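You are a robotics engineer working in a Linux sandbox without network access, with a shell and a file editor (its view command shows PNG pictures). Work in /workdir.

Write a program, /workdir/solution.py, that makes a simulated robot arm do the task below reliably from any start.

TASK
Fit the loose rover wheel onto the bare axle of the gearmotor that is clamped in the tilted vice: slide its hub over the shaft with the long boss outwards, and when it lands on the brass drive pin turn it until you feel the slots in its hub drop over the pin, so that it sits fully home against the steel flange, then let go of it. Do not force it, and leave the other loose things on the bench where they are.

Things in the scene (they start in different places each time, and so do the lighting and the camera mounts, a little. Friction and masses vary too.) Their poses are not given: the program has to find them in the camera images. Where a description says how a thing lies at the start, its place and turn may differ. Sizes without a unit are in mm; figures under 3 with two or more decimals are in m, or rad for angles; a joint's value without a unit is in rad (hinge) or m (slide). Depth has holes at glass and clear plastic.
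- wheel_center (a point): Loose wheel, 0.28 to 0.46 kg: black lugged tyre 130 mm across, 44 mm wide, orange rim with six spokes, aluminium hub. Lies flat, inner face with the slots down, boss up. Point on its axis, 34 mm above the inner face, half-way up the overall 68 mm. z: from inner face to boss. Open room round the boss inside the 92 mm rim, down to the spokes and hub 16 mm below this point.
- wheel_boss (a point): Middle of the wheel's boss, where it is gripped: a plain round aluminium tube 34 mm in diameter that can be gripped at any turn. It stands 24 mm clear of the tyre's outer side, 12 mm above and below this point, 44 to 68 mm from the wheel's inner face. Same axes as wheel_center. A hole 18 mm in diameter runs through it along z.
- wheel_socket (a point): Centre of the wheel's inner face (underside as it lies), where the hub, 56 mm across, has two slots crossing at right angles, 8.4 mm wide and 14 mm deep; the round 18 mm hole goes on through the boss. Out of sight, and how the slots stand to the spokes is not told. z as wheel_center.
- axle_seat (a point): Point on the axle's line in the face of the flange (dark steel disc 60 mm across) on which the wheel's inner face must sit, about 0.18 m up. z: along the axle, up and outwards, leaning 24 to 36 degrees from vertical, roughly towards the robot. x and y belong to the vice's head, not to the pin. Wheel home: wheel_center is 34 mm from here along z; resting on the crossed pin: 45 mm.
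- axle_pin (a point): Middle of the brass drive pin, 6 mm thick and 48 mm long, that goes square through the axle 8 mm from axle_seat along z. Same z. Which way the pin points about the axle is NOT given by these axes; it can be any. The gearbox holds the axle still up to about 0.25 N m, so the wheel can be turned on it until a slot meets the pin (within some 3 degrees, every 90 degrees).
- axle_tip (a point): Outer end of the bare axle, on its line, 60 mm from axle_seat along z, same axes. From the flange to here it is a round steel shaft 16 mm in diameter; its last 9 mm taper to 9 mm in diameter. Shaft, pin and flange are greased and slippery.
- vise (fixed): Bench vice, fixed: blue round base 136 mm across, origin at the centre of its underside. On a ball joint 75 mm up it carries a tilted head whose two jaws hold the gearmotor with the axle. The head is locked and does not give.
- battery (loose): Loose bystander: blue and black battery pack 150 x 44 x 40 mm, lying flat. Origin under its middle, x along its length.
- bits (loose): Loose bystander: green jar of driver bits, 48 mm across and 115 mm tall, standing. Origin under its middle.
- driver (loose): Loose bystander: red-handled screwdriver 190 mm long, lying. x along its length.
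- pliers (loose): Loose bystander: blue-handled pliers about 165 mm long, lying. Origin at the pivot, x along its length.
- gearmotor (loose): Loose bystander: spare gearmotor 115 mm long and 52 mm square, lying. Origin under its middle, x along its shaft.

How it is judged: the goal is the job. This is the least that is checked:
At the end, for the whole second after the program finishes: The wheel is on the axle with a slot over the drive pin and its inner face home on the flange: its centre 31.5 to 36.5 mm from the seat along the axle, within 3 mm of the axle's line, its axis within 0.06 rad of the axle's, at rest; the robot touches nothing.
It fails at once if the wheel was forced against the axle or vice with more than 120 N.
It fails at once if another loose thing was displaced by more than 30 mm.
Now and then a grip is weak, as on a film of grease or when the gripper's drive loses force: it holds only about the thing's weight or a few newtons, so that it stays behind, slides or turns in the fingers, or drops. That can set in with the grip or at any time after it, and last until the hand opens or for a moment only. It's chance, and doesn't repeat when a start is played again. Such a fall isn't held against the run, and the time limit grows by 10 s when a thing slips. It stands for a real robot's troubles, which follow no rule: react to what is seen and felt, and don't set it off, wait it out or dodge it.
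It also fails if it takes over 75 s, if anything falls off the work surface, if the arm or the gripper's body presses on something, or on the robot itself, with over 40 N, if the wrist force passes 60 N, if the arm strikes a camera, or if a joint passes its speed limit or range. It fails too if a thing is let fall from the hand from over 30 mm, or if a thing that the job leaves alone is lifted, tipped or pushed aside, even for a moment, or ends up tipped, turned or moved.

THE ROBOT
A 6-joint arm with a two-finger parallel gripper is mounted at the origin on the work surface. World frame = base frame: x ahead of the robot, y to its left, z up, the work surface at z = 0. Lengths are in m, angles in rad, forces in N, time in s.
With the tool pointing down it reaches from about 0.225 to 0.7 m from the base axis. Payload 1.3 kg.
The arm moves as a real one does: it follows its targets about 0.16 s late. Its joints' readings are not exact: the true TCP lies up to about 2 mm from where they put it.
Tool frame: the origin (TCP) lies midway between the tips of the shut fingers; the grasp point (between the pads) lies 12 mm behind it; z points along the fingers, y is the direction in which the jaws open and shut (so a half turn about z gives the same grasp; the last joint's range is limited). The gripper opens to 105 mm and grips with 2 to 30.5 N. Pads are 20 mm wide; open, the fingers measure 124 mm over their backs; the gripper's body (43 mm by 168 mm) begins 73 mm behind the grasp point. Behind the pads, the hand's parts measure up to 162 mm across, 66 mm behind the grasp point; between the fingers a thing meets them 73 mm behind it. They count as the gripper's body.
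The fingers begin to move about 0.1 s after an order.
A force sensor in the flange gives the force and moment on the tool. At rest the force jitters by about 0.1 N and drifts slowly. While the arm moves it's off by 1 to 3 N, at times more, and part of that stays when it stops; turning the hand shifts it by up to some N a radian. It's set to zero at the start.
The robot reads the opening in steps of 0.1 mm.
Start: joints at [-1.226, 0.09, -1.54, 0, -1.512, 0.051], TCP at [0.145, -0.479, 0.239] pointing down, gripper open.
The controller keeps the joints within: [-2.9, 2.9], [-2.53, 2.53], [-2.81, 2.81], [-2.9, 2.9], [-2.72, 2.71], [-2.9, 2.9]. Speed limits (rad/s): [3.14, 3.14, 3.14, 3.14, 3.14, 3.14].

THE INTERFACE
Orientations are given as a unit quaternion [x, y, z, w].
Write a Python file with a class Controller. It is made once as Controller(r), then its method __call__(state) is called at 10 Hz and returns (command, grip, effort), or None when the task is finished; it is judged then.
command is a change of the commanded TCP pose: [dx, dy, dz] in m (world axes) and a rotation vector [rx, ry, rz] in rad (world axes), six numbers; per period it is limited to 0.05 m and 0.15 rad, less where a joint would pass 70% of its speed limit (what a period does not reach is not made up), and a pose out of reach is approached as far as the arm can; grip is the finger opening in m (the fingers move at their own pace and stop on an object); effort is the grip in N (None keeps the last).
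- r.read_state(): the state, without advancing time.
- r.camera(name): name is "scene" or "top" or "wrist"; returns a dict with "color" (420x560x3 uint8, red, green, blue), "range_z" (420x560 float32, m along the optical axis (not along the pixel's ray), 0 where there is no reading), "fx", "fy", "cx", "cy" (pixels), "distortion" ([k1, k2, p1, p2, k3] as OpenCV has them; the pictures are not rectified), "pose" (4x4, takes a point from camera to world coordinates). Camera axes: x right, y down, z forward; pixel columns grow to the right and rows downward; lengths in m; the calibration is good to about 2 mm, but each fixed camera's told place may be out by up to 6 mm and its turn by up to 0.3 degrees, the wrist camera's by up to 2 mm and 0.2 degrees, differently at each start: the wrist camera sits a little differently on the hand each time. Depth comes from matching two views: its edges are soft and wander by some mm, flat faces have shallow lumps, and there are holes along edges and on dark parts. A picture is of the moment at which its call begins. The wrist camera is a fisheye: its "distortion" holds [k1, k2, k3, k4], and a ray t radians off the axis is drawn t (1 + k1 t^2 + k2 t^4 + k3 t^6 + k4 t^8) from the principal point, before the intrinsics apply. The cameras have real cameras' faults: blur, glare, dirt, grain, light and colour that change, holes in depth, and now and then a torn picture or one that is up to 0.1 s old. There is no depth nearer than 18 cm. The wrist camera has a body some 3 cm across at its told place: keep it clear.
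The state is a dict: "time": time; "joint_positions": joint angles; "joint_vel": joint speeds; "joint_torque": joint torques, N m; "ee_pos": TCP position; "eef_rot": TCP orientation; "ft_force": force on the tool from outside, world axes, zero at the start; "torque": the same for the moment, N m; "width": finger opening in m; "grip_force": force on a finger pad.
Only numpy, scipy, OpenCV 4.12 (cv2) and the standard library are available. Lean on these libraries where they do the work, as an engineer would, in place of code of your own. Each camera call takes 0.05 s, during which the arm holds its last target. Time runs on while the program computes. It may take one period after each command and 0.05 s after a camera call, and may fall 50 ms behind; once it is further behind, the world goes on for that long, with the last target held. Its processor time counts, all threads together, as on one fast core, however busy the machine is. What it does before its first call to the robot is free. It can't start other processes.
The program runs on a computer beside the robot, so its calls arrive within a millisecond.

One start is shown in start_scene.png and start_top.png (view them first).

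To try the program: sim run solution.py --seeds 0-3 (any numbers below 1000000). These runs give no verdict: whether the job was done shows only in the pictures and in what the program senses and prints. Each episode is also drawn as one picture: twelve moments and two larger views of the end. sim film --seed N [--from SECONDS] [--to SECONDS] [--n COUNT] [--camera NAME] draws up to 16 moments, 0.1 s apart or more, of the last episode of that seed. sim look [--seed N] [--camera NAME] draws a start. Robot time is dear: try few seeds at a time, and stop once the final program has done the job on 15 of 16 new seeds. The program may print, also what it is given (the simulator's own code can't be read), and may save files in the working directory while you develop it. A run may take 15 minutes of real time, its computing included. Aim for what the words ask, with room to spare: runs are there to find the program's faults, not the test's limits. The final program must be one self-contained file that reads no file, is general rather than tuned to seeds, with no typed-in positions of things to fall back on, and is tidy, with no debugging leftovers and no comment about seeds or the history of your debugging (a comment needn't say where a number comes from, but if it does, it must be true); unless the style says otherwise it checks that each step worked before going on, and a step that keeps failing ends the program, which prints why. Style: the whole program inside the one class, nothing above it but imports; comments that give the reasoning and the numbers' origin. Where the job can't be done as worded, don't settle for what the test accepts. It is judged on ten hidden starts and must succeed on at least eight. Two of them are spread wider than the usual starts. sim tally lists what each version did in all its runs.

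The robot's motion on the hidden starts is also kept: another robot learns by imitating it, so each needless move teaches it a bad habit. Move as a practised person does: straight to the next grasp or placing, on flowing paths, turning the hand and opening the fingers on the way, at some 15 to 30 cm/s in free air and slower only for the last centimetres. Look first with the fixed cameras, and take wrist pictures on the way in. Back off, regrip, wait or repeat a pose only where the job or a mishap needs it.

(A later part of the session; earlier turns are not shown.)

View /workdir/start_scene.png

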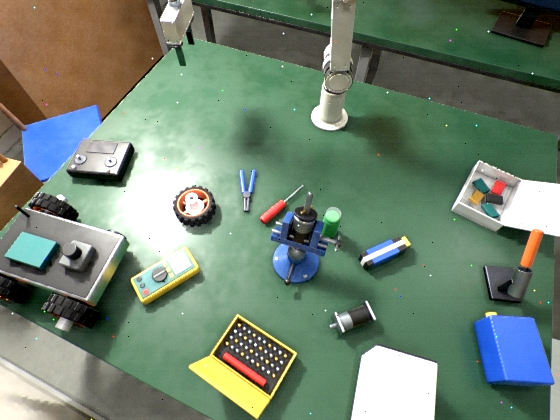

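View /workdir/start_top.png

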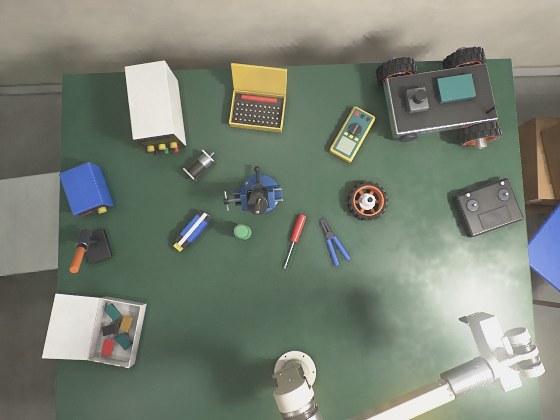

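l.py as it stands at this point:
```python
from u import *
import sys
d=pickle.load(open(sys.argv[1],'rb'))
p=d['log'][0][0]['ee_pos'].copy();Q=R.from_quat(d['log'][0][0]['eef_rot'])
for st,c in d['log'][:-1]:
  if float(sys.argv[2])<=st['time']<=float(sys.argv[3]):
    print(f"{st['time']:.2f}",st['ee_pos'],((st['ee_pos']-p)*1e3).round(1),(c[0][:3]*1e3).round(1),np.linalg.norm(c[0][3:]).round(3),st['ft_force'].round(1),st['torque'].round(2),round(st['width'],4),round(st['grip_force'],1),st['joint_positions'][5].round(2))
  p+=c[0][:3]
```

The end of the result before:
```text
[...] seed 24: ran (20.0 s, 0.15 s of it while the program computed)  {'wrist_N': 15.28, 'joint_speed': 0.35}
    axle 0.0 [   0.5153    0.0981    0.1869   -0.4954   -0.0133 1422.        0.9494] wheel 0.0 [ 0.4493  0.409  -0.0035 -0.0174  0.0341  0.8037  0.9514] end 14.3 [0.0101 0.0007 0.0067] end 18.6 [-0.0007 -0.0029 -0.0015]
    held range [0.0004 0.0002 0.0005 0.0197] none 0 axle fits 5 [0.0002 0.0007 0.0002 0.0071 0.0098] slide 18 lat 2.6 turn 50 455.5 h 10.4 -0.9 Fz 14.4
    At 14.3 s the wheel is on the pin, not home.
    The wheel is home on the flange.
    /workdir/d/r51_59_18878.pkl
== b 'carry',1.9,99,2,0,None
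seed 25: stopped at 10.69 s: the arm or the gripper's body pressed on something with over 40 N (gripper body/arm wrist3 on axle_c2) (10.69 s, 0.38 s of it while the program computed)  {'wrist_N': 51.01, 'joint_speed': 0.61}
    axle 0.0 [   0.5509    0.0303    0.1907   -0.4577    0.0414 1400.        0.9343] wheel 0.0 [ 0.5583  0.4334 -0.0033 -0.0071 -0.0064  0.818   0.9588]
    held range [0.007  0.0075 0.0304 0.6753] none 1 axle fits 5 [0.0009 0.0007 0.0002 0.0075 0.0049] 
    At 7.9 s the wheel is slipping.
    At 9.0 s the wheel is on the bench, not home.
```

```bash
cd /workdir; grep -E '^    (w|wheel|At) ' o_c.txt | tail -42; tail -32 o_b.txt; python3 l.py d/r56_53*.pkl 3 5.3; sim film --seed 22 --from 7.1 --to 11 --n 8 --camera scene;  sim film --seed 25 --from 7.4 --to 10.7 --n 16 --camera scene
```

```text
    w 8.5 [ 0.5729 -0.1107  0.214  -0.4908 -0.063   0.      0.    ]
    w 8.5 [ 0.5715 -0.1137  0.2956  1.1768  0.138   0.      0.    ]
    w 8.7 [ 0.5851 -0.1092  0.1923 -0.4908 -0.063   0.      0.    ]
    w 8.7 [ 0.5729 -0.1107  0.214  -0.4908 -0.063   0.      0.    ]
    w 8.7 [ 0.5645 -0.1129  0.2953  1.2273  0.191   0.      0.    ]
    w 8.7 [ 0.4254 -0.212   0.0005  0.      0.      0.      0.    ]
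    wheel 8.7 [ 0.0933  0.6573  0.0781  0.7745 -0.5991  0.0225  0.8566]
    w 9.0 [ 0.5851 -0.1092  0.1923 -0.4908 -0.063   0.      0.    ]
    w 9.0 [ 0.5729 -0.1107  0.214  -0.4908 -0.063   0.      0.    ]
    w 9.0 [ 0.5695 -0.1164  0.2967  1.1358  0.0912  0.      0.    ]
    w 9.0 [ 0.4254 -0.212   0.0005  0.      0.      0.      0.    ]
    wheel 9.0 [ 0.1103  0.681   0.036  -0.1975 -0.6487  0.0222  0.9134]
    w 9.3 [ 0.5851 -0.1092  0.1923 -0.4908 -0.063   0.      0.    ]
    w 9.3 [ 0.5729 -0.1107  0.214  -0.4908 -0.063   0.      0.    ]
    w 9.3 [ 0.5704 -0.1126  0.2965  1.1749  0.1641  0.      0.    ]
    w 9.3 [ 0.4254 -0.212   0.0005  0.      0.      0.      0.    ]
    wheel 9.3 [ 0.5115 -0.6184  0.0014 -0.0108  0.018   0.0208  0.7701]
    w 9.6 [ 0.5851 -0.1092  0.1923 -0.4908 -0.063   0.      0.    ]
    w 9.6 [ 0.5729 -0.1107  0.214  -0.4908 -0.063   0.      0.    ]
    w 9.6 [ 0.5712 -0.1184  0.2968  1.1863  0.0493  0.      0.    ]
    w 9.6 [ 0.4254 -0.212   0.0005  0.      0.      0.      0.    ]
    wheel 9.6 [0.3952 1.5702 0.033  2.7741 8.4659 0.0215 0.8633]
    w 10.0 [ 0.5851 -0.1092  0.1923 -0.4908 -0.063   0.      0.    ]
    w 10.0 [ 0.5729 -0.1107  0.214  -0.4908 -0.063   0.      0.    ]
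    w 10.0 [ 0.5551 -0.1145  0.2962  1.2814  0.2086  0.      0.    ]
    w 10.0 [ 0.4254 -0.212   0.0005  0.      0.      0.      0.    ]
    wheel 10.0 [ 0.1884  0.6021  0.0138  0.2676 -0.1225  0.0281  0.881 ]
    w 10.4 [ 0.5851 -0.1092  0.1923 -0.4908 -0.063   0.      0.    ]
    w 10.4 [ 0.5729 -0.1107  0.214  -0.4908 -0.063   0.      0.    ]
    w 10.4 [ 0.5419 -0.0265  0.2945  0.944   1.0689  0.      0.    ]
    w 10.4 [ 0.4254 -0.212   0.0005  0.      0.      0.      0.    ]
    wheel 10.4 [ 0.1961  0.6011  0.0153  0.3024 -0.1327  0.0207  0.8964]
    w 10.7 [ 0.5851 -0.1092  0.1923 -0.4908 -0.063   0.      0.    ]
    w 10.7 [ 0.5729 -0.1107  0.214  -0.4908 -0.063   0.      0.    ]
    w 10.7 [ 0.5576 -0.1171  0.2968  1.1589  0.0931  0.      0.    ]
    w 10.7 [ 0.4254 -0.212   0.0005  0.      0.      0.      0.    ]
    wheel 10.7 [ 0.5131 -0.6129  0.002   0.0102 -0.0074  0.0201  0.7343]
    w 11.0 [ 0.5851 -0.1092  0.1923 -0.4908 -0.063   0.      0.    ]
    w 11.0 [ 0.5729 -0.1107  0.214  -0.4908 -0.063   0.      0.    ]
    w 11.0 [ 0.5763 -0.122   0.2976  1.3357 -0.0325  0.      0.    ]
    w 11.0 [ 0.4254 -0.212   0.0005  0.      0.      0.      0.    ]
    wheel 11.0 [ 0.5117 -0.6132  0.0027  0.0088  0.0019  0.021   0.7664]
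    h 6.1 [-0.0008  0.0008 -0.0072  0.0011]
    h 6.3 [-0.0008  0.0008 -0.0072  0.0016]
    h 6.4 [-0.0008  0.0007 -0.0073  0.0023]
    h 6.6 [-0.0008  0.0007 -0.0073  0.0043]
    h 6.7 [-0.0008  0.0008 -0.0071  0.0021]
    h 6.9 [-0.0008  0.0008 -0.0071  0.0013]
    h 7.0 [-0.0008  0.0007 -0.0071  0.0011]
    h 7.2 [-0.0008  0.0007 -0.007   0.0006]
    a 7.2 [   0.5523    0.0342    0.1929   -0.4203    0.0403 1563.        0.9514]
    h 7.3 [-0.0008  0.0007 -0.007   0.    ]
    a 7.3 [   0.5519    0.0348    0.1929   -0.4213    0.0452 3468.        0.9078]
    h 7.5 [-0.0008  0.0007 -0.0069  0.0002]
    a 7.5 [   0.5525    0.0345    0.193    -0.4169    0.0414 4083.        0.8972]
    h 7.6 [-0.0015  0.002  -0.0017 -0.0475]
    a 7.6 [   0.5525    0.0341    0.1928   -0.4208    0.0441 3702.        0.8839]
    h 7.8 [-0.0042  0.0009  0.0025 -0.1948]
    a 7.8 [   0.5528    0.0346    0.1928   -0.4138    0.0411 3405.        0.8825]
    h 7.9 [-0.0077  0.0082  0.023  -0.6699]
    At 7.9 s the wheel is slipping.
    h 8.1 None
    w 8.6 [0.5595 0.4374 0.0002 0.     0.     0.     0.    ]
    wheel 8.6 [ 0.5351  0.1021  0.0245 -0.075  -0.0378  0.148   0.8685]
    w 9.0 [   0.5356    0.1035    0.024    -0.0589   -0.0255 2125.        0.6601]
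    wheel 9.0 [0.5369 0.1038 0.0243 0.0017 0.049  0.1467 0.877 ]
    At 9.0 s the wheel is on the bench, not home.
    w 9.9 [  0.5351   0.1061   0.0497   0.0079   0.0416 767.       0.4967]
    w 10.1 [   0.5358    0.1043    0.0236   -0.0157    0.021  2002.        0.6407]
    w 10.2 [   0.5355    0.104     0.024    -0.02      0.0223 2127.        0.6432]
    w 10.4 [   0.5354    0.1041    0.0239   -0.0243    0.0157 2127.        0.6587]
    w 10.5 [   0.5356    0.1038    0.0238   -0.0173    0.0166 2366.        0.6705]
seed 25 drawn, picture: /workdir/pics/film_35_25.png
1 run
3.05 [ 0.3743 -0.2271  0.0374] [1.  0.1 3.8] [0. 0. 0.] 0.0 [-2.  -5.9  1.3] [-0.09  0.02 -0.08] 0.0581 30.0 -0.98
3.15 [ 0.3744 -0.2272  0.0361] [1.  0.1 2.5] [0. 0. 0.] 0.0 [-3.  -5.5  1.4] [-0.09  0.04 -0.1 ] 0.0439 30.0 -0.98
3.25 [ 0.3741 -0.227   0.0358] [0.8 0.2 2.2] [ 0.2 -0.2 14.5] 0.002 [-4.1 -1.8  4.4] [ 0.55  0.23 -0.1 ] 0.0332 30.0 -0.98
3.40 [ 0.374  -0.2271  0.0357] [  0.5   0.4 -12.4] [ 0.1 -0.1 27.7] 0.001 [-0.4 -3.3  1.1] [ 0.31 -0.35 -0.12] 0.0338 30.0 -0.98
3.55 [ 0.3691 -0.2258  0.0422] [ -4.6   1.9 -33.7] [  1.4   1.  -11.3] 0.006 [-3.5 -5.3 -4.4] [-0.09  0.   -0.09] 0.0339 30.0 -0.98
3.70 [ 0.3717 -0.2273  0.0646] [-3.4 -0.8  0.1] [  0.3   0.8 -11.9] 0.001 [-3.3 -5.4 -1.1] [-0.04  0.11 -0.07] 0.0335 30.0 -0.98
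3.85 [ 0.3736 -0.2285  0.0674] [-1.8 -2.7 14.7] [0. 0. 0.] 0.0 [-12.1  -3.4  12.6] [ 0.44  1.55 -0.02] 0.0267 30.0 -0.98
4.00 [ 0.3782 -0.2308  0.0675] [ 2.8 -5.  14.8] [0. 0. 0.] 0.0 [-15.2  -3.5  23.8] [ 0.33  2.3  -0.13] 0.0043 30.0 -0.98
4.10 [ 0.3824 -0.2358  0.0677] [  7.  -10.   15.1] [0. 0. 0.] 0.0 [ -1.7 -16.8  13.8] [-1.94 -0.08 -0.11] 0.0183 30.0 -0.98
4.20 [ 0.385  -0.2363  0.0686] [  9.6 -10.5  15.9] [-3.2  3.3  1.1] 0.013 [  1.  -13.8  13.8] [-1.26 -0.5  -0.09] 0.04 30.0 -0.98
4.30 [ 0.3839 -0.2345  0.0672] [ 11.7 -12.   13.4] [-1.9  1.7  9. ] 0.007 [-2.  -5.4  0.8] [-0.09 -0.06 -0.1 ] 0.0554 30.0 -0.98
4.40 [ 0.3758 -0.2279  0.0606] [ 5.5 -7.1 -2.1] [ 0.4 -0.1 18.1] 0.001 [-1.9 -5.7  0.4] [-0.07  0.04 -0.09] 0.0577 30.0 -0.98
4.50 [ 0.3706 -0.2234  0.0609] [ -0.2  -2.5 -19.9] [ 1.3 -0.8 17.5] 0.005 [-2.4 -5.8  0.1] [-0.09  0.04 -0.1 ] 0.0579 30.0 -0.98
4.60 [ 0.3677 -0.221   0.0704] [ -4.3   0.7 -27.9] [ 1.7 -1.1 14.9] 0.006 [-2.2 -5.1 -1.2] [-0.07  0.07 -0.09] 0.0581 30.0 -0.98
4.70 [ 0.3691 -0.2215  0.0866] [ -4.6   1.4 -26.6] [ 1.  -0.8 10.6] 0.004 [-2.2 -5.7  0.8] [-0.09  0.03 -0.08] 0.0581 30.0 -0.98
4.80 [ 0.371  -0.2225  0.1024] [ -3.7   1.2 -21.4] [ 0.5 -0.5  6.4] 0.003 [-1.3 -4.4  1.5] [-0.08  0.   -0.06] 0.0581 30.0 -0.98
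4.90 [ 0.373  -0.2236  0.116 ] [ -2.1   0.6 -14.2] [ 0.1 -0.3  2.1] 0.001 [-3.3 -5.4  0.2] [-0.09  0.02 -0.08] 0.0581 30.0 -0.98
5.00 [ 0.3745 -0.2243  0.1257] [-0.7  0.2 -6.7] [0. 0. 0.] 0.0 [-3.5 -5.7  0.7] [-0.07  0.04 -0.09] 0.0581 30.0 -0.98
5.10 [ 0.3751 -0.2247  0.1306] [-0.1 -0.2 -1.7] [ -1.5  -3.1 -13.5] 0.002 [-2.6 -5.1  0.8] [-0.08  0.03 -0.07] 0.0581 30.0 -0.98
5.25 [ 0.3754 -0.2248  0.1321] [ 1.7  2.8 13.3] [ -0.8  -1.5 -27.2] 0.004 [-3.7 -5.4  0.2] [-0.06  0.1  -0.09] 0.0581 30.0 -0.98
picture: /workdir/pics/part_3_22.png
picture: /workdir/pics/part_4_25.png
```

View /workdir/pics/part_3_22.png

View /workdir/pics/film_35_25.png

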